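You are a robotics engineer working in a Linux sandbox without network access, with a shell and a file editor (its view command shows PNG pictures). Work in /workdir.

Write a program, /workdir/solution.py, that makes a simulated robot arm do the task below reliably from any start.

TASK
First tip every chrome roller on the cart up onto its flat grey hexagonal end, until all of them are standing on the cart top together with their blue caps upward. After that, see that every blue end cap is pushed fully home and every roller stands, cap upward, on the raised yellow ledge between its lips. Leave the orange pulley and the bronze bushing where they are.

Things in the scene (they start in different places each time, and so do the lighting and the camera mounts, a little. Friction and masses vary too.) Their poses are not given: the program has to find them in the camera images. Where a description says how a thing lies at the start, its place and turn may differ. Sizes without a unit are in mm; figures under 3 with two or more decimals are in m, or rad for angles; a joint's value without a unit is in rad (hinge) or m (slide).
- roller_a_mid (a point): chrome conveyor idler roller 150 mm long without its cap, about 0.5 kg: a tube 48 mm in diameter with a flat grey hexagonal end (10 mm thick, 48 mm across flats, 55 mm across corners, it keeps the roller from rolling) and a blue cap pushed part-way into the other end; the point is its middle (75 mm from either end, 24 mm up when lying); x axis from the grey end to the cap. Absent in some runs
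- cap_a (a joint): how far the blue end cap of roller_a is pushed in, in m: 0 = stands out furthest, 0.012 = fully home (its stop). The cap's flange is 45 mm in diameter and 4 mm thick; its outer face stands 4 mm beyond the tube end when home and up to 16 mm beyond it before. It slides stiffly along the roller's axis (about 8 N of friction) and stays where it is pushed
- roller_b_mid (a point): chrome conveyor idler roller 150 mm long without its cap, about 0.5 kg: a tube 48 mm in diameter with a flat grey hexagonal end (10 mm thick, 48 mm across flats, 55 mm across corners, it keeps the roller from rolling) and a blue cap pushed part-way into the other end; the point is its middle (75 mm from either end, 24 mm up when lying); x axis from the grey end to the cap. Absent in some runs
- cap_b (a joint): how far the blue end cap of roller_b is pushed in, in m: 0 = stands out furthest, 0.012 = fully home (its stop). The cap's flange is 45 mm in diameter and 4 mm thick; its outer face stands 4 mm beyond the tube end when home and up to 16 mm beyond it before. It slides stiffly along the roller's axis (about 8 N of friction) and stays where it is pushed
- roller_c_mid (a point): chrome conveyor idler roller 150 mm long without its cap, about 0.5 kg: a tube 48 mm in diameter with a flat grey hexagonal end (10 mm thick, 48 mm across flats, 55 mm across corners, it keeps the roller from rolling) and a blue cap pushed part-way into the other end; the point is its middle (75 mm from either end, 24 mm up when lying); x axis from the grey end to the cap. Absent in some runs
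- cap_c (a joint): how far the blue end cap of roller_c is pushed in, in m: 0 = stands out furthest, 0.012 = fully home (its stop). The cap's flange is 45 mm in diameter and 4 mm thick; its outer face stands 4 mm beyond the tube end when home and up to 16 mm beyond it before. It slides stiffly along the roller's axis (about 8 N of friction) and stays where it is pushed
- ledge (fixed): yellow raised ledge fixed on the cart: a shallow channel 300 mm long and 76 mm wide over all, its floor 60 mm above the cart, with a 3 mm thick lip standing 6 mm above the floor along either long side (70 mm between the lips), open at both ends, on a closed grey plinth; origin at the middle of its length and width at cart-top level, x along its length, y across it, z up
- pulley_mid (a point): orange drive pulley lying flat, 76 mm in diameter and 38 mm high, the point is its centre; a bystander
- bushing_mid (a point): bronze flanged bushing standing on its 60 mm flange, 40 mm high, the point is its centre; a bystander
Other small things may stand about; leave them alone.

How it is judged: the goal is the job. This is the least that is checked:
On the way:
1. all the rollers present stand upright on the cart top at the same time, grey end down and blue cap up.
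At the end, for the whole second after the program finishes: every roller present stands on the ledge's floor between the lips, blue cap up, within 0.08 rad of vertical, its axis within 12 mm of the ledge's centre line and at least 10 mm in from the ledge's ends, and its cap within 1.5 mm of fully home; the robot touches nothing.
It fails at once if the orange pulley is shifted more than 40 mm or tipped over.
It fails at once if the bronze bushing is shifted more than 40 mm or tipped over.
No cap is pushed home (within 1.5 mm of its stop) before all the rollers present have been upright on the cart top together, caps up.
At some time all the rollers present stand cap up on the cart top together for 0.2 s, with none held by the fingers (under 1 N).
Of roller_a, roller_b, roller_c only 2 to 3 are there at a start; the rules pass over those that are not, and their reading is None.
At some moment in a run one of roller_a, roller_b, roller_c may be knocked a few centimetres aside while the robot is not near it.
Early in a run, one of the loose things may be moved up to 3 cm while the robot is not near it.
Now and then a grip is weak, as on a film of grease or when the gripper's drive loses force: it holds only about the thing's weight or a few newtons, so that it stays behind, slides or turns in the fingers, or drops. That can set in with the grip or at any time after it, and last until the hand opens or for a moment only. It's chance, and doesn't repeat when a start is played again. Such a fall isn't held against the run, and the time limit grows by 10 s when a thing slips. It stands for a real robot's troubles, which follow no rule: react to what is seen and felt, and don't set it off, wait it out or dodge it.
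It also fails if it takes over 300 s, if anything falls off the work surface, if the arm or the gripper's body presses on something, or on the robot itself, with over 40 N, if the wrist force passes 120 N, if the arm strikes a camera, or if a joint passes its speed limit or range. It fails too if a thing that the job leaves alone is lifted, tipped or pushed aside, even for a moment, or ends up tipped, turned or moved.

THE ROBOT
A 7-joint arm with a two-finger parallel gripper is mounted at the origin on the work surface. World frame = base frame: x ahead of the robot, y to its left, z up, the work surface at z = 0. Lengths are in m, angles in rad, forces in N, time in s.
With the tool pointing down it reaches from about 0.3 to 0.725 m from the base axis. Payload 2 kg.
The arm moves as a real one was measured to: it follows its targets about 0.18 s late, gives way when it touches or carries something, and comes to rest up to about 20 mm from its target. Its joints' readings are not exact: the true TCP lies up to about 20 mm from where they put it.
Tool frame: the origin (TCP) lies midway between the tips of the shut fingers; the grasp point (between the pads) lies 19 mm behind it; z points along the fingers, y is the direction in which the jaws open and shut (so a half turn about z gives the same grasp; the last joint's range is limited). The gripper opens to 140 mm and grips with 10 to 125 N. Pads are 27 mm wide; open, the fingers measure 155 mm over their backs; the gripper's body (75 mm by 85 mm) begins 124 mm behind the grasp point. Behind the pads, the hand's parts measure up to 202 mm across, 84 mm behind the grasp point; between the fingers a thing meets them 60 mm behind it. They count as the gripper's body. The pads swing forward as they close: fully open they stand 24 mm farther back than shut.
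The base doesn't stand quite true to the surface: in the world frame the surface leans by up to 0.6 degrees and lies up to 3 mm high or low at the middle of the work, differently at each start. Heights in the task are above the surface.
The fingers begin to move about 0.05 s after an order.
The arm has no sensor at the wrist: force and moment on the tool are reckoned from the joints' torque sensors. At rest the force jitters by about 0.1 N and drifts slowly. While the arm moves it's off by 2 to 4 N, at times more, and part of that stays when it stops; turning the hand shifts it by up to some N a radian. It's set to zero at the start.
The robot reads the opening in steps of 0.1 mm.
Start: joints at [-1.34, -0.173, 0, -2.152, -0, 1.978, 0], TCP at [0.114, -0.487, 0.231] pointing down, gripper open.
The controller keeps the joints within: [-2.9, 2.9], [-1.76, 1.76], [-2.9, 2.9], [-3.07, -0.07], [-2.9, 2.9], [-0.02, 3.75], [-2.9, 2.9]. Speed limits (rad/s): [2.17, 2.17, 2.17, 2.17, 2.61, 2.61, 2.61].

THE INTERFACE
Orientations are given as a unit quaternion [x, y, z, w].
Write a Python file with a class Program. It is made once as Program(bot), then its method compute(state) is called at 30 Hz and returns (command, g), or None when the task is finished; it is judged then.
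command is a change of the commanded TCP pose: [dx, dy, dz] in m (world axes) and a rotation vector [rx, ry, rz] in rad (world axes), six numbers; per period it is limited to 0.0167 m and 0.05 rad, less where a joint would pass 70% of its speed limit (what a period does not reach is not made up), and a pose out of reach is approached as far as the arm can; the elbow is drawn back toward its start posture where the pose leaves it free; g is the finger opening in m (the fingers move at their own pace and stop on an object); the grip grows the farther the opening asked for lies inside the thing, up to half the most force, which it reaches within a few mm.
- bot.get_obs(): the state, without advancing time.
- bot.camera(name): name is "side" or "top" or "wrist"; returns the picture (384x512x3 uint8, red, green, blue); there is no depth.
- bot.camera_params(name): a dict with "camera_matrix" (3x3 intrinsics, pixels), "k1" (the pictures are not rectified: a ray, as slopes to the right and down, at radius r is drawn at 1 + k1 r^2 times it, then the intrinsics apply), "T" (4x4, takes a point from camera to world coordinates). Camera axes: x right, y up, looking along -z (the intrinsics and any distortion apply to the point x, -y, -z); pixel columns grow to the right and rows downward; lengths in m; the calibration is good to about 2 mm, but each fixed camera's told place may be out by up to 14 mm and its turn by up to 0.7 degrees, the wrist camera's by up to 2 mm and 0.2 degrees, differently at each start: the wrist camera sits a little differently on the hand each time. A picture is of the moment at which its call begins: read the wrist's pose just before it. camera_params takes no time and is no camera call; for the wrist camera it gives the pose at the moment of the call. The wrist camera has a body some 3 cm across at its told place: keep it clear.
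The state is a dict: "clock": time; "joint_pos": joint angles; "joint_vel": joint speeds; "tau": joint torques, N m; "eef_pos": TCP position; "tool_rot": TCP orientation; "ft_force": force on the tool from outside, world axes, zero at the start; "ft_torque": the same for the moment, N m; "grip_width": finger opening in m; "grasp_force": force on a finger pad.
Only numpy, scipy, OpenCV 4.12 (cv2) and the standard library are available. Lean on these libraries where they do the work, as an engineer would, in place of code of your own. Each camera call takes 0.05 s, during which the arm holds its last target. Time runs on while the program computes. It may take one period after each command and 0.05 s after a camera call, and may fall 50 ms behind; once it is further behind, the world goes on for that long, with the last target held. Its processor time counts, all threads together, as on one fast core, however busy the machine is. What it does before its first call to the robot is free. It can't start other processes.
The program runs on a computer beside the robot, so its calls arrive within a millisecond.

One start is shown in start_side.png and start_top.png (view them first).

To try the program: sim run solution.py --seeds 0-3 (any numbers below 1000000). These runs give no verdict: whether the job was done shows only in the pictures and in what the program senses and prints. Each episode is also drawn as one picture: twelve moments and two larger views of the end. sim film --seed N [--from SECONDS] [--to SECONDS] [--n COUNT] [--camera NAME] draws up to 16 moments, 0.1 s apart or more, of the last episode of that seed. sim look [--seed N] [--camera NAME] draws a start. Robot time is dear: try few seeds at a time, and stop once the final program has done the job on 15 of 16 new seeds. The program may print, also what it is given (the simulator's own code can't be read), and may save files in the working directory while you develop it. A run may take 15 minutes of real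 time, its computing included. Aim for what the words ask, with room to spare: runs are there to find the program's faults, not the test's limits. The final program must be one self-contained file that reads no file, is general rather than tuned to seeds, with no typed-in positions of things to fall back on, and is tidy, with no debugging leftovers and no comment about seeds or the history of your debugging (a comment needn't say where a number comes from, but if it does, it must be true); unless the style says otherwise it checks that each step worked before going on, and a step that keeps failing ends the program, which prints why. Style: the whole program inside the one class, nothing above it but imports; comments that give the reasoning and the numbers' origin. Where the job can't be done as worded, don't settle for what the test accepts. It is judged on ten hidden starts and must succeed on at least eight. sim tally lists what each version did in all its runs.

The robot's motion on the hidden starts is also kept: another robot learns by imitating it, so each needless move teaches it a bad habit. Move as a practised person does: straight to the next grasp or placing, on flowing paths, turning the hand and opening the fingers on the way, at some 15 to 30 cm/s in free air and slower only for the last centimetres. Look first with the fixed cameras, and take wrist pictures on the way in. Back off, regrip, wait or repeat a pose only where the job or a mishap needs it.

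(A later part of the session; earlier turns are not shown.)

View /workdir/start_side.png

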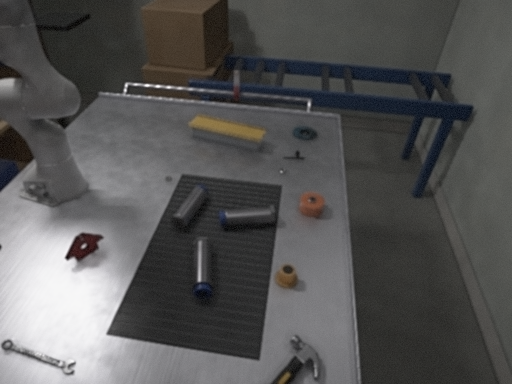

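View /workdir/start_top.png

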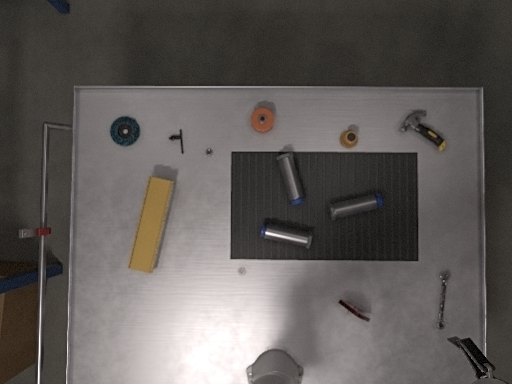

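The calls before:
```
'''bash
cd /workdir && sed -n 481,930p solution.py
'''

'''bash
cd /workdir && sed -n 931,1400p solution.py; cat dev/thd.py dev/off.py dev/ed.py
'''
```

```text
            if overhead and self.edge_on(view, target.face, target.axis) > 0.1:
                heights.append(self.height_from_length(view, target))
                self.fit_cap(target, shots[-4:], np.median(heights[-3:]), 0.003)
            roller.out = target.out
        roller.face, roller.axis = target.face, target.axis
        return True

    def track_ledge(self, view, shots):
        """Add a wrist picture to those of the ledge and refine its place."""
        ring = np.c_[self.FOOT_RADIUS * self.RING[::4], np.zeros(12)]
        for roller in self.rollers:
            self.hide(view, np.vstack([roller.face + ring, self.foot(roller) + ring]))
        edge = self.yellow_edge(view)
        if edge is not None:
            ledge, fitting = self.fit_ledge(self.ledge, [*shots[-2:], (view, edge)], 0.01)
            if fitting > 0.5:
                self.ledge = ledge
                shots.append((view, edge))

    def watch_grip(self, view):
        """See by its cap whether the roller has slid or turned in the fingers, and allow for it."""
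        held = self.held
        seen = SimpleNamespace(face=view.tcp + view.tool @ held.face, axis=view.tool @ held.axis,
                               out=held.out)

        def misfit(blob):
            reach = (self.cap_points(view, seen.face, seen.axis, seen.out) @ self.FAN.T).max(0)
            return np.abs(reach - blob).mean() * view.K[0, 0]

        blob = min(self.blue_blobs(view), key=misfit, default=None)
        if blob is None or misfit(blob) > 100:
            return
        hanging = held.axis[2] < -0.97  # gripped from above, its weight keeps it upright
        self.fit_cap(seen, [(view, blob, np.ones(16, bool))], None, 0.03,
                     None if hanging else view.tool[:, 1])
        face, axis = (seen.face - view.tcp) @ view.tool, seen.axis @ view.tool
        if misfit(blob) > 1.5 or abs(face[1]) > 0.005:  # mixed up with something blue behind it
            return
        if hanging:
            # Shade on the cap upsets its size but not its direction. The first picture, taken at
            # the grip, tells where it is across the pads; after that it can only slide down.
            ray = face - (view.eye - view.tcp) @ view.tool
            known = 0 if held.watched else 2
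            face += ray * (held.face - face)[known] / ray[known]
        held.face, held.watched = face, True
        if np.linalg.norm(axis - held.axis) > 0.12:  # less is within the outline's doubt
            held.axis = axis
        beside_ledge = (np.abs(self.on_ledge(seen.face, self.ledge)) - self.LEDGE_HALF).max() > 0.05
        if hanging and face[2] > 0.015 - self.DEPTH and beside_ledge:
            raise self.Mishap("the roller is sliding out of the fingers")

    def plumb_tilt(self):
        """The hand's tilt, short of level, at which the held roller is upright."""
        return np.clip(-np.arctan2(self.held.axis[0], -self.held.axis[2]), -1.4, 1.4)

    def holding(self, foot, yaw):
        """The pose that holds the roller upright with its foot at a point."""
        pose = np.r_[0, 0, 0, yaw, self.plumb_tilt()]
        pose[:3] = foot - self.frames(pose) @ self.foot(self.held)
        return pose

    def seated(self, roller, ledge):
        """Between the lips a roller is at most 11 mm off centre; 3 mm more is measuring error."""
        along, across = np.abs(self.on_ledge(roller.face, ledge))
        return self.upright(roller) and along < 0.134 and across < 0.014

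    # ---------------------------------------------------------------- planning

    def lying_grasp(self, roller, yaw, tilt, along):
        """The pose, nearest to `yaw`, that grips a lying roller `along` from its middle."""
        pose = np.r_[0, 0, 0, yaw + self.wrap(2 * (self.yaw_of(roller.axis) - yaw)) / 2, tilt]
        # The tips go as far past the axis as leaves their corners some 9 mm above the cart.
        depth = 0.016 - 0.007 * abs(tilt) + 0.015 * abs(roller.axis[2])
        pose[:3] = self.middle(roller) + along * roller.axis + depth * self.frames(pose)[:, 2]
        return pose

    def way_out(self, pose):
        """The straight stretch by which the hand comes to or leaves a grasp: back and a bit up."""
        way = 0.4 * self.UP - self.frames(pose)[..., 2]
        return 0.12 * way / np.linalg.norm(way, axis=-1, keepdims=True)

    @staticmethod
    def moved(poses, way):
        return poses + np.c_[np.broadcast_to(way, (len(poses), 3)), np.zeros((len(poses), 2))]

    @staticmethod
    def path(*legs):
        """Poses along straight legs (from, to, steps)."""
        return np.vstack([np.linspace(a, b, steps + 1)[1:] for a, b, steps in legs])

    def rate_grasps(self, roller, leans):
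        """Grasps leaning so many degrees to the cap: (yaw, tilt, along), poses, joints, costs in s."""
        start = self.planned(self.time)
        yaws = self.yaw_of(roller.axis) + np.pi * np.arange(-2, 3)
        options = np.array([(yaw, sign * lean, along)
                            for yaw, sign in zip(yaws, (1, -1, 1, -1, 1)) if abs(yaw) < 3.8
                            for lean in np.radians(leans) for along in (0, 0.025, -0.02)])
        grasps = np.array([self.lying_grasp(roller, *option) for option in options])
        before = self.moved(grasps, 0.7 * self.way_out(grasps))
        times = self.duration(grasps - start)
        joints, strain = self.rehearse(
            self.state["joint_pos"], self.path((start, before, 14), (before, grasps, 3)), times + 0.5)
        costs = (times + strain + self.crowding(grasps, roller) + self.crowding(before, roller)
                 + 60 * np.abs(options[:, 2]))  # the balance point is best
        return options, grasps, joints, costs

    def plan_tip(self, roller):
        """The cheapest way to stand a roller up: cost, grasp (yaw, tilt, along), end (x, y, yaw)."""
        options, grasps, joints, costs = self.rate_grasps(roller, [12, 20, 28, 36, 44])
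        _, tilts, alongs = options.T
        # Better with the camera on the cap's side, and with the quarter turn shared evenly so
        # that the hand ends well above the cart.
        costs += (5 if roller.pressed else 0.6) * (tilts > 0) - 2 * np.abs(tilts)
        spots, spot_costs = self.free_spots(roller, self.middle(roller))
        turns = np.radians(np.arange(-120, 121, 20))
        i, j, turn = (a.ravel() for a in np.meshgrid(np.argsort(costs)[:6], range(len(spots)), turns))
        stands = np.c_[spots[j], self.floor + self.HALF + alongs[i], grasps[i, 3] + turn,
                       tilts[i] - np.sign(tilts[i]) * np.pi / 2]
        stands[:, :3] += 0.011 * self.frames(stands)[..., 2]
        lifted = self.moved(grasps[i], 0.08 * self.UP)
        after = self.moved(stands, 0.7 * self.way_out(stands))
        times = self.duration(stands - lifted)
        _, strain = self.rehearse(
            joints[i], self.path((grasps[i], lifted, 3), (lifted, stands, 12), (stands, after, 4)),
            times + 1.5)
        costs = (costs[i] + spot_costs[j] + times + strain + 1.4 * self.next_turn(roller, stands)
                 + self.crowding(stands, roller) + self.crowding(after, roller))
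        best = costs.argmin()
        return costs[best], options[i[best]], np.r_[spots[j[best]], stands[best, 3]]

    def next_turn(self, roller, poses):
        """Roughly how long the hand must turn from each pose for whatever it grips next."""
        nexts = [(yaw, 0.6 * (-1) ** k)
                 for other in self.rollers if other is not roller and not self.upright(other)
                 for k, yaw in enumerate(self.yaw_of(other.axis) + np.pi * np.arange(-2, 3))
                 if abs(yaw - self.yaw_of(other.face)) < 2.0] or [(self.ledge[3], 0)]
        return np.linalg.norm(poses[:, None, 3:] - nexts, axis=2).min(1) / self.TURN_SPEED

    def free_spots(self, roller, near):
        """The few best places for a roller near a point, out of the way of the work to come."""
        steps = np.array(list(itertools.product(np.arange(-0.12, 0.121, 0.03), repeat=2)))
        spots = near[:2] + steps
        beside_ledge = (np.abs(self.on_ledge(spots, self.ledge)) - self.LEDGE_HALF).max(1)
        # Should it fall, it ought not to reach a bystander.
        costs = (5 * np.hypot(*steps.T) + 20 * np.maximum(0.17 - self.clutter.query(spots)[0], 0)
                 + 40 * np.maximum(0.1 - beside_ledge, 0)
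                 + 30 * np.maximum(np.abs(np.hypot(*spots.T) - 0.52) - 0.1, 0))
        for other in self.rollers:
            if other is not roller:
                # The hand will lean out over a lying roller's cap.
                lane = other.face + np.outer(np.linspace(-0.14, 0.12, 8), other.axis)
                gap = np.linalg.norm(spots[:, None] - lane[:, :2], axis=2).min(1)
                costs += 50 * np.maximum(0.125 - gap, 0)
        best = np.argsort(costs)[:6]
        return spots[best], costs[best]

    def ledge_point(self, along):
        """A point on the centre line of the ledge's floor."""
        direction = [np.cos(self.ledge[3]), np.sin(self.ledge[3]), 0]
        return self.ledge[:3] + self.LEDGE_FLOOR * self.UP + np.multiply.outer(along, direction)

    def free_slot(self, roller, wish=None):
        """Where along the ledge to put a roller: far end first, as the camera looks from the near."""
        slots = np.arange(-0.115, 0.116, 0.005)
        points = self.ledge_point(slots)
        reach = np.hypot(*points.T[:2])
        if wish is None:  # 80 mm apart, or somewhat closer where the arm would have to stretch
            after = sum(not r.placed for r in self.rollers) - 1
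            wish = np.clip(np.interp(0.71, reach, slots), 0.073 * after - 0.115, 0.08 * after - 0.095)
        costs = np.abs(slots - wish) + 2 * np.maximum(reach - 0.735, 0)
        for other in self.rollers:
            if other is not roller:
                gaps = self.distance_to(other, points + 0.03 * self.UP) - self.RADIUS
                costs += 4 * np.maximum(0.025 - gaps, 0) + 20 * np.maximum(0.015 - gaps, 0)
        return slots[costs.argmin()]

    def crowding(self, poses, ignore=None, speeds=0):
        """A cost for the hand or its load coming within 15 mm of anything at each pose."""
        gap = (2 * self.RADIUS if self.held else self.OPEN) / 2
        tip = -self.pad_setback(2 * gap)
        # Balls (x, y, z, radius) in the tool frame: pad, links, then body, wrist and camera.
        finger = [(x, gap + 0.004, tip - z, 0.005) for x in (-0.009, 0.009) for z in (0.004, 0.035)]
        finger += [(0, gap + 0.016, tip - 0.074, 0.019), (0, gap / 2 + 0.03, -0.12, 0.024)]
        balls = [*finger, *np.multiply(finger, [1, -1, 1, 1]), (0, 0, -0.18, 0.055),
                 (0, 0, -0.26, 0.055), (0, 0, -0.36, 0.1), (-0.076, 0.016, -0.223, 0.027)]
        if self.held:
            ignore, axis, foot = self.held.roller, self.held.axis, self.foot(self.held)
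            balls += [(*(foot + up * axis), self.RADIUS) for up in (0.024, 0.06, 0.1, 0.14)]
            rim = self.RING[::8] @ np.array([[0, 1, 0], np.cross([0, 1, 0], axis)])
            balls += [(*point, 0) for point in foot + self.FOOT_RADIUS * rim]
        balls = np.array(balls)
        points = poses[:, None, :3] + balls[:, :3] @ self.frames(poses).transpose(0, 2, 1)
        gaps = np.maximum((np.abs(self.on_ledge(points, self.ledge)) - self.LEDGE_HALF).max(-1),
                          points[..., 2] - self.ledge[2] - self.LEDGE_LIP)
        to_standing = np.ones_like(gaps)
        for roller in self.rollers:
            if roller is not ignore:
                distances = self.distance_to(roller, points)
                gaps = np.minimum(gaps, distances)
                if self.upright(roller):
                    to_standing = np.minimum(to_standing, distances)
        over = points[..., 2] - self.floor - 0.045  # the bystanders are about 40 mm high
        low = over - balls[:, 3] < 0.015
        beside, _ = self.clutter.query((points[low] - self.top_to_arm())[:, :2],
                                       distance_upper_bound=0.12)
        gaps[low] = np.minimum(gaps[low], np.maximum(beside - 0.01, over[low]))
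        # The faster the arm, the more it strays from the path, and a touch fells a standing roller.
        gaps = np.minimum(gaps, to_standing - 0.06 * np.reshape(speeds, (-1, 1)))
        return (np.maximum(0.015 - (gaps - balls[:, 3]).min(1), 0) / 0.007) ** 2

    def rehearse(self, joints, paths, times):
        """Predict the joints along paths (step, path, pose); give the last ones and each cost.

        The controller was seen to take the smallest joint step that gives the pose, while it
        draws joints 2, 3 and 5 slowly back. With the wrist near the base, that can swing the elbow
        right round, so the whole path matters and not only its end.
        """
        joints = np.broadcast_to(joints, (paths.shape[1], 7))
        period = times[:, None] / len(paths)
        # Comfortable ranges; the cost reaches 1 at `slack` beyond them, short of any real limit.
        low = np.array([-2.0, -1.0, -0.7, -2.75, -1.9, 0.8, -2.4])
        high = np.array([2.0, 1.2, 0.7, -1.25, 1.9, 3.1, 2.4])
        slack = np.array([0.2, 0.2, 0.25, 0.12, 0.25, 0.2, 0.13])
        worst = way = 0
        for poses, frames in zip(paths, self.frames(paths)):
            links, jacobian = self.kinematics(joints)
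            tool = links[..., -1]
            turn = 0.5 * np.cross(tool[:, :3, :3], frames, axis=1).sum(2)
            error = np.c_[poses[:, :3] - tool[:, :3, 3], turn]
            pull = period * [0, 0.3, 0.6, 0, 0.6, 0, 0] * (self.start_joints - joints)
            error -= np.einsum("nij,nj->ni", jacobian, pull)
            square = jacobian @ jacobian.transpose(0, 2, 1) + 3e-4 * np.eye(6)
            step = pull + (jacobian * np.linalg.solve(square, error[..., None])).sum(1)
            joints = joints + step
            excess = np.maximum(np.maximum(joints - high, low - joints), 0) / slack
            haste = np.maximum(np.abs(step) / period / self.JOINT_SPEED - 1, 0) / 0.5
            worst = np.maximum(worst, (excess ** 2 + haste ** 2).sum(1))
            way = way + np.linalg.norm(step, axis=1)
        return joints, worst + 0.3 * way

    @staticmethod
    def kinematics(joints):
        """Link poses (the last is the TCP's) and Jacobians of a Franka Panda with this gripper."""
        links = [(0, 0.333, 0), (0, 0, -1), (0, 0.316, 1), (0.0825, 0, 1), (-0.0825, 0.384, -1),
                 (0, 0, 1), (0.088, 0.351, 1)]  # modified DH: a, d, sine of the twist
        pose, chain = np.eye(4), []
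        for (a, d, twist), angle in zip(links, joints.T):
            straight = 1 - abs(twist)
            link = np.array([[1, 0, 0, a], [0, straight, -twist, -d * twist],
                             [0, twist, straight, d * straight], [0, 0, 0, 1]])
            turn = np.tile(np.eye(4), (len(joints), 1, 1))
            turn[:, 0, 0] = turn[:, 1, 1] = np.cos(angle)
            turn[:, 1, 0], turn[:, 0, 1] = np.sin(angle), -np.sin(angle)
            pose = pose @ link @ turn
            chain.append(pose)
        chain = np.stack(chain, -1)
        axes, levers = chain[:, :3, 2], pose[:, :3, 3:] - chain[:, :3, 3]
        return chain, np.concatenate([np.cross(axes, levers, axis=1), axes], 1)

    def routes(self, goal, way_in):
        """Lists of strokes that end from goal + way_in at the goal: (cost, time, strokes).

        They differ in how high they rise, how much they round the first and last corner, and
        whether at half way they are off to one side or have the hand upright.
        """
        start, before = self.goal(), goal + np.r_[way_in, 0, 0]
        aside = np.cross(self.UP, (before - start)[:3])
        aside /= max(np.linalg.norm(aside), 0.1)
        for rise, swerve, righting in itertools.product(
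                (0, 0.03, 0.06, 0.09, 0.12, 0.16, 0.23), (0, 0.05, -0.05, 0.11, -0.11),
                {0, -round((start[4] + goal[4]) / 2, 1)}):
            height = min(start[2], before[2]) + rise
            up, down = (np.r_[0, 0, max(height - end[2], 0), 0, 0] for end in (start, before))
            across, last = before + down - start - up, goal - before - down
            bend = np.r_[swerve * aside, 0, righting]
            up_time, across_time, last_time = self.duration(
                np.array([up, np.hypot(across, 2 * bend), 1.3 * last]))
            clear = self.time + max(self.remaining(), up_time * up.any())
            # A load is kept low, where a fall does least harm.
            detour = (8 if self.held else 3) * rise + 3 * abs(swerve) + 0.3 * abs(righting)
            for first_overlap, last_overlap in itertools.product((self.RAMP, 0.25), repeat=2):
                leave = max(self.time, clear - first_overlap)
                enter = max(leave, leave + across_time - min(last_overlap, 0.7 * last_time))
                time = enter + last_time - self.time
                yield time + detour, time, [
                    *self.strokes, (self.time, up_time, up), (leave, across_time, across),
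                    (leave, across_time / 2, bend), (leave + across_time / 2, across_time / 2, -bend),
                    (enter, last_time, last)]

    def travel(self, goal, way_in):
        """Set off for a pose by the cheapest clear route; give the time of arrival."""
        routes = sorted(self.routes(goal, way_in), key=lambda route: route[0])
        best, arrival, chosen = np.inf, None, None
        for first in range(0, len(routes), 35):
            costs, times, batch = zip(*routes[first:first + 35])
            paths = np.stack([self.planned(self.time + np.linspace(0, time, 31)[1:], strokes)
                              for time, strokes in zip(times, batch)], 1)
            sideways = np.gradient(paths, axis=0) * [1, 1, 0, 0.08, 0.08]
            speeds = np.linalg.norm(sideways, axis=2) * 30 / times
            crowding = self.crowding(paths.reshape(-1, 5), speeds=speeds).reshape(30, -1)
            _, strain = self.rehearse(self.state["joint_pos"], paths, np.array(times))
            totals = costs + strain + crowding.max(0) + 3 * crowding.mean(0)
            i = totals.argmin()
            if totals[i] < best:
                best, arrival, chosen = totals[i], self.time + times[i], batch[i]
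            if best < costs[-1] + min(strain.min(), 1):  # no dearer route is likely to do better
                break
        self.strokes = chosen
        return arrival

    # ---------------------------------------------------------------- moving

    @staticmethod
    def frames(poses):
        """Tool orientation matrices of poses."""
        c, s = np.cos(poses[..., 3]), np.sin(poses[..., 3])
        ct, st = np.cos(poses[..., 4]), np.sin(poses[..., 4])
        entries = [c * ct, s, -c * st, s * ct, -c, -s * st, -st, 0 * c, -ct]
        return np.stack(entries, -1).reshape(*c.shape, 3, 3)

    def duration(self, change):
        """Time for a stroke that speeds up and slows down evenly."""
        steady = np.maximum(np.linalg.norm(change[..., :3], axis=-1) / self.SPEED,
                            np.linalg.norm(change[..., 3:], axis=-1) / self.TURN_SPEED)
        short = np.maximum(2 * np.sqrt(steady * self.RAMP), 0.3)
        return np.where(steady > self.RAMP, steady + self.RAMP, short)[()]

    def stroke(self, change, length=None):
        """Start a stroke now, on top of those under way."""
        change = np.r_[change, np.zeros(5 - len(change))]
        self.strokes.append((self.time, length or self.duration(change), change))

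    def brake(self):
        """Drop the strokes under way and run out smoothly."""
        here, ahead = self.planned(self.time), self.planned(self.time + 0.05)
        # The second half of a stroke starts at full speed.
        self.origin, self.strokes = here - 2 * (ahead - here), [(self.time - 0.2, 0.4, 4 * (ahead - here))]

    def correct(self, goal):
        change = goal - self.goal()
        self.stroke(change, max(self.duration(change), min(self.remaining() - 0.3, 0.8)))

    def planned(self, time, strokes=None):
        pose = self.origin + np.zeros((*np.shape(time), 5))
        for begin, length, change in strokes or self.strokes:
            ramp, run = min(self.RAMP, length / 2), np.clip(time - begin, 0, length)
            rising, falling = np.minimum(run, ramp), np.maximum(run - length + ramp, 0)
            done = (run - rising + (rising ** 2 - falling ** 2) / (2 * ramp)) / (length - ramp)
            pose += np.multiply.outer(done, change)
        return pose

    def goal(self):
        return self.origin + sum(change for _, _, change in self.strokes)

    def remaining(self):
        return max([-1.0] + [begin + length - self.time for begin, length, _ in self.strokes])

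    def tool(self):
        return Rotation.from_quat(self.state["tool_rot"]).as_matrix()

    def force(self):
        return np.mean(list(self.forces)[-2:], axis=0)

    def command(self, step):
        """The change of target that follows the plan, plus a trim for the arm's friction and sag."""
        over = [s[0] + s[1] < self.time - 1 for s in self.strokes]
        self.origin = self.origin + sum(s[2] for s, done in zip(self.strokes, over) if done)
        self.strokes = [s for s, done in zip(self.strokes, over) if not done]
        pose = self.planned(self.time)
        self.trail.append(np.r_[self.bot.get_obs()["clock"], pose])
        clocks, *history = np.transpose(self.trail)
        due = np.array([np.interp(self.state["clock"] - self.LAG, clocks, h) for h in history])
        error = np.r_[due[:3] - self.state["eef_pos"],
                      Rotation.from_matrix(self.frames(due) @ self.tool().T).as_rotvec()]
        # The lag is only roughly known, so the error says less the faster the hand moves.
        speed = np.linalg.norm((pose - due) * [1, 1, 1, 0.2, 0.2]) / self.LAG
        error *= self.trimming / (1 + (speed / 0.06) ** 2)
        self.trim += 2.1 * step * error  # a higher gain overshoots with this lag
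        self.sag += (0.01 * bool(self.held) - self.sag) * step / 0.12  # 1 cm under a roller

        position, rotation = self.sent
        target = Rotation.from_rotvec(self.trim[3:]) * Rotation.from_matrix(self.frames(pose))
        move = pose[:3] + self.trim[:3] + self.sag * self.UP - position
        turn = (target * rotation.inv()).as_rotvec()
        jacobian = self.kinematics(np.array([self.state["joint_pos"]])
                                   + self.LAG * np.array(self.state["joint_vel"]))[1][0]
        speeds = 30 * np.abs(np.linalg.pinv(jacobian, 0.01) @ np.r_[move, turn])
        self.pace = 1 / max(1, np.linalg.norm(move) / 0.016, np.linalg.norm(turn) / 0.048,
                            *(speeds / self.JOINT_SPEED))
        move, turn = self.pace * move, self.pace * turn
        self.sent = position + move, Rotation.from_rotvec(turn) * rotation
        return np.r_[move, turn]

    def tick(self):
        """Let one period pass, watching for a collision and for a lost roller."""
        yield
        if self.held:
            roller = self.held.roller
            roller.face = self.state["eef_pos"] + self.tool() @ self.held.face
            roller.axis = self.tool() @ self.held.axis
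            if self.state["grip_width"] < 0.0425:
                self.held = None
                raise self.Mishap("the roller slipped out of the fingers")
        # The trim rests only where contact is meant.
        if np.linalg.norm(self.force()) > (20 if self.trimming.all() else 60):
            raise self.Mishap("the hand ran into something")

    def pause(self, seconds, until=lambda: False):
        end = self.time + seconds
        while self.time < end and not until():
            yield from self.tick()

    def finish(self, early):
        """Go on until the strokes have only `early` seconds left."""
        yield from self.pause(self.remaining() - early)

    def settle(self, tolerance):
        """Go on until the hand, or the foot of the roller in it, is in line with its goal."""
        point = self.foot(self.held) if self.held else np.zeros(3)
        goal = self.goal()[:3] + self.frames(self.goal()) @ point

        def error():
            offset = (self.state["eef_pos"] + self.tool() @ point - goal) @ self.tool()
            return np.linalg.norm(offset * [0.7, 1, 0.6])

        yield from self.finish(0)
        yield from self.pause(2, lambda: error() < tolerance)
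        if error() > 3 * tolerance:
            raise self.Mishap("the hand did not reach its goal")

    # ---------------------------------------------------------------- pictures

    def look(self, name):
        """Take a picture, with the camera's and the hand's pose at that moment."""
        state = self.bot.get_obs()
        params = self.bot.camera_params(name)
        pose = np.array(params["T"])
        view = SimpleNamespace(
            name=name, rgb=self.bot.camera(name), K=np.array(params["camera_matrix"]),
            k1=params["k1"], eye=pose[:3, 3], axes=pose[:3, :3] * [1, -1, -1],
            joints=np.array(state["joint_pos"]), tcp=np.array(state["eef_pos"]),
            tool=Rotation.from_quat(state["tool_rot"]).as_matrix())
        # Outlines mean nothing at the picture's border or where the fingers cut them off.
        view.hidden = np.ones(view.rgb.shape[:2], np.uint8)
        view.hidden[3:-3, 3:-3] = 0
        if name == "wrist":
            gap, tip = state["grip_width"] / 2, -self.pad_setback(state["grip_width"])
            pad = list(itertools.product((-0.012, 0.012), (gap, gap + 0.008), (tip, tip - 0.065)))
            links = [*itertools.product((-0.014, 0.014), (gap + 0.004, gap + 0.03), [tip - 0.07]),
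                     *itertools.product((-0.016, 0.016), (0.012, 0.04 + gap / 2), [-0.16])]
```

```text
            palm = list(itertools.product((-0.012, 0.012), (0, 0.03), (-0.15, -0.16)))
            for part, side in itertools.product((pad, links, palm), (-1, 1)):
                self.hide(view, view.tcp + np.multiply(part, [1, side, 1]) @ view.tool.T)
        return view

    def hide(self, view, corners):
        """Mark the pixels behind a convex body, and a rim as wide as the picture's blur."""
        hull = cv2.convexHull(self.pixels(view, self.slopes(view, corners)).astype(np.int32))
        cv2.fillConvexPoly(view.hidden, hull, 1)
        cv2.polylines(view.hidden, [hull], True, 1, 3)

    def hide_arm(self, view):
        joints = self.kinematics(view.joints[None])[0][0, :3, 3].T
        limbs = [(joints[0], joints[2], 0.12), (joints[2], joints[4], 0.13),
                 (joints[4], joints[6], 0.11), (joints[6], view.tcp, 0.09)]
        for start, end, radius in limbs:
            self.hide(view, self.capsule(start, end, radius))

    @staticmethod
    def slopes(view, points):
        """World points as ray slopes to the right and down."""
        local = (points - view.eye) @ view.axes
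        return local[..., :2] / np.maximum(local[..., 2:], 0.01)

    @staticmethod
    def pixels(view, slopes):
        # The radius is capped outside the picture, where the lens formula would fold back.
        gain = 1 + view.k1 * np.minimum((slopes ** 2).sum(-1, keepdims=True), 2)
        return slopes * gain * np.diag(view.K)[:2] + view.K[:2, 2]

    @staticmethod
    def undistort(view, pixels):
        pixels = np.array(pixels, float).reshape(-1, 1, 2)
        return cv2.undistortPoints(pixels, view.K, np.array([view.k1, 0, 0, 0]))[:, 0]

    @staticmethod
    def at_height(view, slopes, z):
        """Where rays meet the level plane at height z."""
        rays = slopes @ view.axes[:, :2].T + view.axes[:, 2]
        return view.eye + rays * (z - view.eye[2]) / np.minimum(rays[..., 2:], -1e-3)

    def brightness(self, view, points):
        """Log brightness where an array of world points appears."""
        where = self.pixels(view, self.slopes(view, points.reshape(-1, 3))).astype(np.float32)
        colours = cv2.remap(view.rgb, where.reshape(len(points), -1, 2), None, cv2.INTER_LINEAR,
                            borderMode=cv2.BORDER_REPLICATE)
        return np.log(colours[..., 1] + 10.0).reshape(points.shape[:-1])

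    def visible(self, view, slopes):
        limit = np.array(view.hidden.shape[::-1]) - 1
        column, row = np.clip(self.pixels(view, slopes), 0, limit).round().astype(int).T
        return view.hidden[row, column] == 0

    # ---------------------------------------------------------------- finding the rollers

    def blue_blobs(self, view):
        """The outline (reach along FAN, in slopes) of every patch that has the caps' colour."""
        red, green, blue = cv2.split(view.rgb)
        excess = cv2.subtract(blue, cv2.max(red, green))
        # The threshold grows with the brightness, since the exposure varies widely.
        mask = (cv2.blur(excess, (3, 3)) > 4 + blue // 14).astype(np.uint8)
        _, labels, stats, _ = cv2.connectedComponentsWithStats(mask)
        fingers = cv2.dilate(view.hidden, np.ones((5, 5), np.uint8)) > 0  # they mirror a held cap
        blobs = []
        for label in 1 + np.argsort(-stats[1:, 4])[:12]:
            x, y, width, height, area = stats[label]
            x, y = max(x - 3, 0), max(y - 3, 0)
            box = np.s_[y:y + height + 6, x:x + width + 6]
            own = labels[box] == label
            r, g, b = view.rgb[box][own].mean(0)
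            if not 8 <= area < 20000 or b - g < 1.2 * (g - r):  # specks, walls, teal things
                continue
            # A blurred edge lies where the colour has half its strength. In a shaded part, which
            # unlike a reflection is as saturated as the rest, that is half the strength nearby.
            near = cv2.dilate(own.astype(np.uint8), np.ones((5, 5), np.uint8))
            patch = (excess[box] * near).astype(np.float32)
            strength, saturation = np.percentile(patch[own], 65), patch / (blue[box] + 8.0)
            nearby = cv2.dilate(cv2.blur(patch, (3, 3)), np.ones((7, 7), np.uint8))
            shaded = (saturation > 0.6 * np.percentile(saturation[own], 65)) & ~fingers[box]
            level = np.where(shaded, np.clip(nearby, 0.4 * strength, strength), strength)
            inside = (cv2.resize(patch - level / 2, None, fx=4, fy=4) > 0).astype(np.uint8)
            contours, _ = cv2.findContours(inside, cv2.RETR_EXTERNAL, cv2.CHAIN_APPROX_SIMPLE)
            if contours:
                hull = cv2.convexHull(max(contours, key=cv2.contourArea))[:, 0]
                edge = self.undistort(view, (hull - 1.5) / 4 + [x, y])
                blobs.append((edge @ self.FAN.T).max(0))
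        return blobs

    @staticmethod
    def edge_on(view, face, axis):
        """1 for a cap seen edge on, falling to 0 once it is turned 30 degrees to the camera."""
        ray = view.eye - face
        return min(max(1 - 2 * (ray @ axis) / np.linalg.norm(ray), 0), 1)

    def cap_points(self, view, face, axis, out):
        """Slopes of the flange's two rims and of the near half of the stem's root."""
        near = view.eye - face - (view.eye - face) @ axis * axis
        near /= np.linalg.norm(near)
        ring = self.RING @ np.array([np.cross(axis, near), near])
        ring *= 1 - 0.1 * self.edge_on(view, face, axis)  # edge on, its shaded sides fade out
        rim = face + self.CAP_RADIUS * ring
        root = face - out * axis + 0.02 * ring[:25]  # the stem is a little thinner than the flange
        return self.slopes(view, np.vstack([rim, rim - self.CAP_HOME * axis, root]))

    def compare(self, view, blob, roller):
        """Slide a supposed roller, level, onto a blob; give it with its outline's misfit in m."""
        face = self.at_height(view, blob @ self.FAN / 8, roller.face[2])
        depth = (face - view.eye) @ view.axes[:, 2]
        if not 0.05 < depth < 4 * (view.eye - face)[2]:  # a flat ray says little about the place
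            return roller, np.inf
        for _ in range(2):
            points = self.cap_points(view, face, roller.axis, roller.out)
            reach = points @ self.FAN.T
            free = self.visible(view, points[reach.argmax(0)])
            if free.sum() < 8:
                return roller, np.inf
            error = (blob - reach.max(0))[free]
            move = np.linalg.lstsq(self.FAN[free], error, rcond=None)[0]
            face = self.at_height(view, self.slopes(view, face) + move, face[2])
        misfit = np.sqrt(np.mean((error - self.FAN[free] @ move) ** 2)) * depth
        shot = (view, blob, free)
        return SimpleNamespace(face=face, axis=roller.axis, out=roller.out, shot=shot), misfit

    def heading(self, view, face, yaws):
        """Level axes for the yaws, and how much like a tube it looks behind the cap along each.

        A tube's brightness changes across it but not along it, and against a darker ground it
        falls from the middle to both edges.
        """
        axes = np.c_[np.cos(yaws), np.sin(yaws), np.zeros(len(yaws))]
        ray = (view.eye - face) / np.linalg.norm(view.eye - face)
        across = np.cross(axes, ray)
        foreshortening = np.linalg.norm(across, axis=1, keepdims=True)
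        across /= foreshortening
        grid = (face - axes[:, None, None] * np.linspace(0.04, 0.135, 9)[:, None, None]
                + across[:, None, None] * np.linspace(-0.03, 0.03, 21)[:, None])
        strips = self.brightness(view, grid)
        further = self.brightness(view, grid + (0.003 * axes / foreshortening)[:, None, None])
        grain = (np.minimum(np.abs(np.diff(strips)), 0.15).mean((1, 2))
                 - np.minimum(np.abs(further - strips), 0.15).mean((1, 2)))
        edges = np.maximum(strips[..., 2:4].min(2), strips[..., 17:19].min(2))
        crown = np.clip(strips[..., 6:15].mean(2) - edges, -0.3, 0.3).mean(1)
        return axes, 5 * grain + np.maximum(crown, 0)

    def lying_at(self, view, blob, height, out):
        """A lying roller that explains a blob, and its misfit."""
        face = self.at_height(view, blob @ self.FAN / 8, height)
        size = (blob[:8] + blob[8:]).max() * ((face - view.eye) @ view.axes[:, 2])
        if not 0.028 < size < 0.07:
            return None, np.inf
        axes, scores = self.heading(view, face, np.radians(np.arange(0, 360, 6)))
        peaks = np.flatnonzero(scores == maximum_filter1d(scores, 9, mode="wrap"))
        trials = [(*self.compare(view, blob, SimpleNamespace(face=face, axis=axes[i], out=out)),
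                   scores[i]) for i in peaks[np.argsort(-scores[peaks])[:3]]]
        weight = 150 if view.name == "wrist" else 30  # from close by, the cap's shape says more
        roller, misfit, _ = max(trials, key=lambda trial: trial[2] - weight * trial[1])
        yaws = self.yaw_of(roller.axis) + np.radians(np.arange(-9, 10))
        axes, scores = self.heading(view, roller.face, yaws)
        roller.axis = axes[scores.argmax()]
        plausible = misfit < 0.007 and scores.max() > (0.08 if misfit < 0.002 else 0.2)
        return roller, misfit if plausible else np.inf

    def standing_at(self, view, blob, height, out):
        """An upright roller that explains a blob, and its misfit."""
        guess = SimpleNamespace(face=height * self.UP, axis=self.UP, out=out)
        roller, misfit = self.compare(view, blob, guess)
        if misfit > 0.0045:
            return None, np.inf
        # The cap's face has a grey centre, which only the side camera is too far off to see.
        centre = self.pixels(view, self.slopes(view, roller.face))
        red, green, blue = cv2.getRectSubPix(view.rgb, (1, 1), tuple(centre))[0, 0].astype(int)
        ring = self.pixels(view, self.slopes(view, roller.face + [0.016, 0, 0]))
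        r, g, b = cv2.getRectSubPix(view.rgb, (1, 1), tuple(ring))[0, 0].astype(int)
        return roller, misfit if view.name != "top" or blue - green < 0.7 * (b - g) else np.inf

    def sightings(self, view):
        """Every roller in a picture: lying or standing, on the cart or on the ledge."""
        wrist = view.name == "wrist"
        floor = self.floor if wrist else 0.0
        ledge = self.ledge if wrist else self.ledge_from_top
        outs = {self.CAP_HOME if r.pressed else self.CAP_OUT for r in self.rollers}
        found = []
        for blob in self.blue_blobs(view):
            options = []
            for base, out in itertools.product((0, self.LEDGE_FLOOR), outs or {self.CAP_OUT}):
                trials = [self.standing_at(view, blob, floor + base + 2 * self.HALF + out, out)]
                if view.name != "side" and base == 0:  # from the side it is often hidden
                    trials.append(self.lying_at(view, blob, floor + self.RADIUS, out))
                for roller, misfit in trials:
                    if misfit < np.inf and np.hypot(*roller.face[:2]) < 0.9:
                        ends = self.on_ledge(np.array([roller.face, self.foot(roller)]), ledge)
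                        outside = (np.abs(ends) - self.LEDGE_HALF).max(1).min()
                        doubt = 0.06 if view.name == "side" else 0.012
                        if outside < doubt if base else outside > -doubt:
                            roller.misfit = misfit
                            options.append(roller)
            if options:
                found.append(min(options, key=lambda r: r.misfit))
                if view.name == "top":
                    found[-1].face += self.top_to_arm()
        return found

    def resting(self, ends, yaws):
        """End centres and axes of rollers that reach from given points (x, y) along given yaws.

        One that starts on the ledge lies level there; one that runs into it leans on its lip.
        """
        ways = np.c_[np.cos(yaws), np.sin(yaws)]
        runs = np.arange(0, 0.15, 0.005)
        points = ends[:, None] + runs[:, None] * ways[:, None]
        over = (np.abs(self.on_ledge(points, self.ledge_from_top)) < self.LEDGE_HALF).all(2)
        pitch = np.arctan2(self.LEDGE_LIP, runs[over.argmax(1)]) * (over.any(1) & ~over[:, 0])
        c, s = np.cos(pitch)[:, None], np.sin(pitch)[:, None]
        ends = np.c_[ends, self.LEDGE_FLOOR * over[:, 0]] + self.RADIUS * np.c_[-s * ways, c]
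        return ends, np.c_[c * ways, s]

    def find_fallen(self, view, roller, others, least):
        """Find a roller whose cap does not show, by what has changed in the top picture."""
        shift = self.top_to_arm()
        change = np.log((view.rgb[..., 1] + 10.0) / (self.bare_cart + 10.0)).astype(np.float32)
        change -= np.median(change[::8, ::8])  # the exposure
        for other in others:
            self.hide(view, self.capsule(other.face, self.foot(other), 0.032) - shift)
        change[view.hidden > 0] = np.nan
        length = 2 * self.HALF + roller.out

        def best(ends, yaws):
            ends, yaws = np.repeat(ends, len(yaws), 0), np.tile(yaws, len(ends))
            starts, axes = self.resting(ends, yaws)
            across = np.cross(axes, view.eye - starts)
            across /= np.linalg.norm(across, axis=1, keepdims=True)
            origin, tip, side = (self.pixels(view, self.slopes(view, starts + step))[:, None, None]
                                 for step in (0, length * axes, self.RADIUS * across))
            along = np.array([-0.09, 0.04, 0.2, 0.4, 0.6, 0.8, 0.96, 1.09])[:, None, None]
            aside = np.array([-1.2, -0.8, -0.4, 0, 0.4, 0.8, 1.2])[:, None]
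            where = (origin + along * (tip - origin) + aside * (side - origin)).astype(np.float32)
            grid = cv2.remap(change, where.reshape(-1, 56, 2), None, cv2.INTER_LINEAR).reshape(-1, 8, 7)

            def strength(values):
                return np.sqrt(np.minimum(np.abs(np.nan_to_num(values)), 0.5))

            # It is changed within, has edges on both sides and at both ends, and unlike a shadow
            # it is shaded across.
            steps = strength(np.diff(grid[:, 1:7])).mean(1)
            score = (strength(grid[:, 1:7, 1:6]).mean((1, 2)) + steps[:, ::5].min(1)
                     + 0.5 * strength(np.diff(grid[..., 2:5], axis=1)[:, ::6]).mean((1, 2))
                     + steps[:, 1:5].mean(1))
            i = score.argmax()
            return score[i], ends[i], yaws[i], starts[i], axes[i]

        pixels = 2 * np.argwhere(np.abs(change[::2, ::2]) > 0.15)[:, ::-1]
        if len(pixels) == 0:
            return False
        points = self.at_height(view, self.undistort(view, pixels), self.RADIUS)[:, :2]
        points = points[np.linalg.norm(points - self.middle(roller)[:2], axis=1) < 0.5]
        if len(points) == 0:
            return False
        _, end, yaw, _, _ = best(points[::1 + len(points) // 500], np.radians(np.arange(0, 360, 6)))
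        near = np.array(list(itertools.product(np.arange(-0.016, 0.017, 0.002), repeat=2)))
        score, _, _, start, axis = best(end + near, yaw + np.radians(np.arange(-8, 9)))
        if score < least:
            return False
        # The cap is at the bluer end or, failing that, at the end far from where its foot was.
        red, green, blue = cv2.split(view.rgb)
        excess = cv2.blur(cv2.subtract(blue, cv2.max(red, green)), (3, 3))
        ends = np.array([start, start + length * axis])
        blueness = [cv2.getRectSubPix(excess, (13, 13), tuple(pixel)).max()
                    for pixel in self.pixels(view, self.slopes(view, ends))]
        cap = np.argmax(blueness + 40 * np.linalg.norm(ends - self.foot(roller), axis=1))
        roller.face = ends[cap] + shift
        roller.axis, roller.placed = axis if cap else -axis, False
        return True

    def height_from_length(self, view, roller):
        """The height of a lying roller's axis: where its hexagonal end falls on edges."""
        across = np.linspace(-0.022, 0.022, 23)
        above = np.minimum(self.RADIUS, (self.FOOT_RADIUS - np.abs(across)) * np.sqrt(3))
        rim = (self.foot(roller) + np.outer(across, np.cross(self.UP, roller.axis))
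               + np.outer(above, self.UP))
        heights = self.floor + self.RADIUS + np.arange(-0.025, 0.0255, 0.001)
        ray = view.eye - roller.face
        moves = np.outer(heights - roller.face[2], ray / ray[2])
        beside_edges = np.outer([-0.0012, 0.0012, 0.0088, 0.0112], roller.axis)  # 10 mm thick
        grid = rim + moves[:, None, None] + beside_edges[:, None]
        steps = np.diff(self.brightness(view, grid), axis=1)[:, ::2]
        return heights[np.argmax(np.minimum(np.abs(steps), 0.2).mean(2) @ [1, 0.6])]

    def fit_cap(self, roller, shots, height, height_doubt, hinge=None):
        """Refine a roller from its cap's outline in wrist pictures; it may turn about `hinge`."""
        last = shots[-1][0]

        def axis(x):
            if hinge is None:
                return roller.axis
            return np.cos(x[4]) * roller.axis + np.sin(x[4]) * np.cross(hinge, roller.axis)

        # Outlines are good to about a pixel. An earlier picture may also be shifted as a whole,
        # because the arm's own error changes as it moves, and an edge-on cap's size is doubtful.
        weights = []
        for view, _, free in shots:
            distance = np.linalg.norm(view.eye - roller.face)
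            drift = (0.015 * np.linalg.norm(view.eye - last.eye)
                     + 0.006 * np.linalg.norm(view.axes - last.axes))
            shift = self.FAN[free] * drift / distance
            size = 0.002 * self.edge_on(view, roller.face, roller.axis) / distance
            spread = np.eye(free.sum()) / view.K[0, 0] ** 2 + shift @ shift.T + size ** 2
            weights.append(np.linalg.inv(np.linalg.cholesky(spread)))

        def residuals(x):
            parts = [(x - start) / [0.03, 0.03, height_doubt, 0.003, 0.3]]
            for (view, blob, free), weight in zip(shots, weights):
                reach = (self.cap_points(view, x[:3], axis(x), x[3]) @ self.FAN.T).max(0)
                parts.append(weight @ (reach - blob)[free])
            return np.concatenate(parts)

        if height is not None:
            roller.face = self.at_height(last, self.slopes(last, roller.face), height)
        start = np.r_[roller.face, roller.out, 0]
        x = least_squares(residuals, start, x_scale=[1, 1, 1, 1, 20], max_nfev=4).x
        roller.face, roller.axis = x[:3], axis(x)
        roller.out = np.clip(x[3], self.CAP_HOME, self.CAP_OUT)

    # ---------------------------------------------------------------- the ledge and the bystanders

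    def yellow_edge(self, view):
        """Slopes of the unhidden outline of the largest yellow patch, or None."""
        red, green, blue = cv2.split(view.rgb)
        excess = cv2.subtract(cv2.min(red, green), blue)
        excess[cv2.subtract(red, green) > cv2.add(excess, 5)] = 0  # orange
        strong = excess[excess > 10 + green // 5]
        if len(strong) < 300:
            return None
        # Somewhat under half strength, because the lips are more shaded than the floor.
        mask = (excess > 0.4 * np.median(strong)).astype(np.uint8) & (excess > green // 8)
        mask = cv2.morphologyEx(mask, cv2.MORPH_CLOSE, np.ones((3, 3), np.uint8))
        contours, _ = cv2.findContours(mask, cv2.RETR_EXTERNAL, cv2.CHAIN_APPROX_NONE)
        edge = self.undistort(view, max(contours, key=cv2.contourArea)[::3])
        edge = edge[self.visible(view, edge)]
        return edge if len(edge) > 30 else None

    def fit_ledge(self, ledge, shots, height_doubt):
        """Refine the ledge's (x, y, z, yaw); also give the share of the last outline that fits."""
        def distances(x, view, edge):
            # The outline is that of the lips' top or the channel's underside, whichever is wider.
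            both = [self.on_ledge(self.at_height(view, edge, x[2] + z), x)
                    for z in (self.LEDGE_LIP, self.LEDGE_FLOOR - 0.004)]
            half_pixel = 0.5 * (view.eye[2] - x[2]) / view.K[0, 0]  # contours run inside the edge
            return (np.abs(both) - self.LEDGE_HALF).max(2).min(0) + half_pixel

        def residuals(x, scale):
            # Stretches of outline made by things in front of the ledge count for little.
            errors = [distances(x, *shot) / scale for shot in reversed(shots)]
            parts = [e / (1 + e ** 2) ** 0.4 * 0.5 ** age for age, e in enumerate(errors)]
            return np.concatenate([*parts, (x - ledge) / [0.02, 0.02, height_doubt, 0.03]])

        x = ledge
        for scale in (0.015, 0.002):
            x = least_squares(residuals, x, args=(scale,), max_nfev=7).x
        return x, np.mean(np.abs(distances(x, *shots[-1])) < 0.004)

    def find_clutter(self, view):
        """Points (x, y) on whatever else is coloured, or small and dark, in the top picture."""
        red, green, blue = cv2.split(cv2.blur(view.rgb, (2, 2)))
        most, least = cv2.max(cv2.max(red, green), blue), cv2.min(cv2.min(red, green), blue)
        odd = (most - least > 10 + most // 4) | (green < cv2.medianBlur(green, 11) // 2)
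        pixels = 2 * np.argwhere(odd[::2, ::2])[:, ::-1]
        points = self.at_height(view, self.undistort(view, pixels), 0.02)
        keep = (np.abs(self.on_ledge(points, self.ledge)) - self.LEDGE_HALF).max(1) > 0.025
        for roller in self.rollers:  # with room for its shadow
            keep &= self.distance_to(roller, points) > 0.02
        return points[keep, :2]

    # ---------------------------------------------------------------- geometry

    @staticmethod
    def yaw_of(vector):
        return np.arctan2(vector[1], vector[0])

    @staticmethod
    def wrap(angle):
        return (angle + np.pi) % (2 * np.pi) - np.pi

    @staticmethod
    def pad_setback(opening):
        """The pads swing back on an arc as they open, 24 mm at the full 140 mm."""
        return 0.024 * (opening / 0.14) ** 2

    @staticmethod
    def on_ledge(points, ledge):
        """Points as (along, across) the ledge."""
        c, s = np.cos(ledge[3]), np.sin(ledge[3])
        return (points[..., :2] - ledge[:2]) @ np.array([[c, -s], [s, c]])

    @staticmethod
    def upright(roller):
        return roller.axis[2] > 0.9

    def top_to_arm(self):
        """How places as the arm reads them differ from the top camera's: both know the ledge."""
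        return np.r_[(self.ledge - self.ledge_from_top)[:2], self.floor]

    def middle(self, roller):
        return roller.face - (roller.out + self.HALF) * roller.axis

    def foot(self, roller):
        return roller.face - (roller.out + 2 * self.HALF) * roller.axis

    @staticmethod
    def capsule(start, end, radius):
        """Points whose hull holds everything within about `radius` of a line."""
        ball = np.array([p for p in itertools.product((-1, 0, 1), repeat=3) if any(p)])
        ball = radius * ball / np.linalg.norm(ball, axis=1, keepdims=True)
        return np.vstack([start + ball, end + ball])

    def distance_to(self, roller, points):
        """Distance of points from a roller's surface."""
        offset = points - (roller.face + self.foot(roller)) / 2
        along = offset @ roller.axis
        side = np.sqrt(np.maximum((offset ** 2).sum(-1) - along ** 2, 0)) - self.RADIUS
        return np.maximum(side, np.abs(along) - self.HALF - roller.out / 2)
from off import *
import time
tot=[];T=[]
for s in (7,8,10,13,14,15,8003,8004,8005,8006,8009,9009):
    D=load(s);view(D,0,'top');P.rollers=[];P.floor=0;P.survey();R=P.rollers;P.floor=.004
    if s==8009: R=R+[SimpleNamespace(face=np.array([.346,.453,.03]),axis=np.array([np.cos(2.66),np.sin(2.66),0]),pressed=True)];P.rollers=R
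    E=[];miss=0
    for n,o,p,im in D['pic']:
        t=o['clock']
        if n!='wrist' or o['grasp_force']>5 or not(t<19 or s==8009 and 50<t<70): continue
        v=view(D,t,'wrist');t0=time.process_time();f=[x for x in P.sightings(v) if x.axis[2]<.5];T.append(time.process_time()-t0)
        for x in f:
            r=min(R,key=lambda r:np.linalg.norm(r.face-x.face))
            if np.linalg.norm(r.face-x.face)>.06: miss+=1;continue
            e=np.degrees(P.wrap(P.yaw_of(x.axis)-P.yaw_of(r.axis)));E.append(e)
            if t>50 or abs(e)>8: print('     ',s,round(t,2),round(e),round(x.misfit*1e3,1),x.shot[2].sum())
    print(s,len(E),'false',miss,'med',np.median(np.abs(E)).round(1))
print(np.mean(T),np.max(T))
for s in range(1,17):
    d=pickle.load(open(f'/workdir/data/s{s}.pkl','rb'));P.bot.o=d['obs'];P.bot.p,P.bot.im=d['top'];P.rollers=[];P.floor=0;P.survey();v=P.look('top')
    print(s,[(round(np.degrees(P.yaw_of(r.axis))),float(np.max(P.heading(v,r.face,np.array([P.yaw_of(r.axis)]))[1]).round(2))) for r in P.rollers],end='; ')
import sys;sys.path.insert(0,'/workdir')
from an import *
from solution import *
np.set_printoptions(precision=4,suppress=True,linewidth=200)
class B:
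    def get_obs(s): return s.o
    def camera_params(s,n): return s.p
    def camera(s,n): return s.im
P=Program.__new__(Program);P.bot=B()
def view(D,t,name=None):
    n,P.bot.o,P.bot.p,im=min([p for p in D['pic'] if name in(None,p[0])],key=lambda p:abs(p[1]['clock']-t));P.bot.im=np.load(im);return P.look(n)
class F:
    def __init__(s,p='/workdir/solution.py'): s.p=p;s.s=open(p).read()
    def rep(s,a,b):
        assert s.s.count(a)==1,(s.s.count(a),a)
        s.s=s.s.replace(a,b)
    def between(s,a,b,new):
        i=s.s.index(a);j=s.s.index(b,i);s.s=s.s[:i]+new+s.s[j:]
    def save(s): open(s.p,'w').write(s.s)
```

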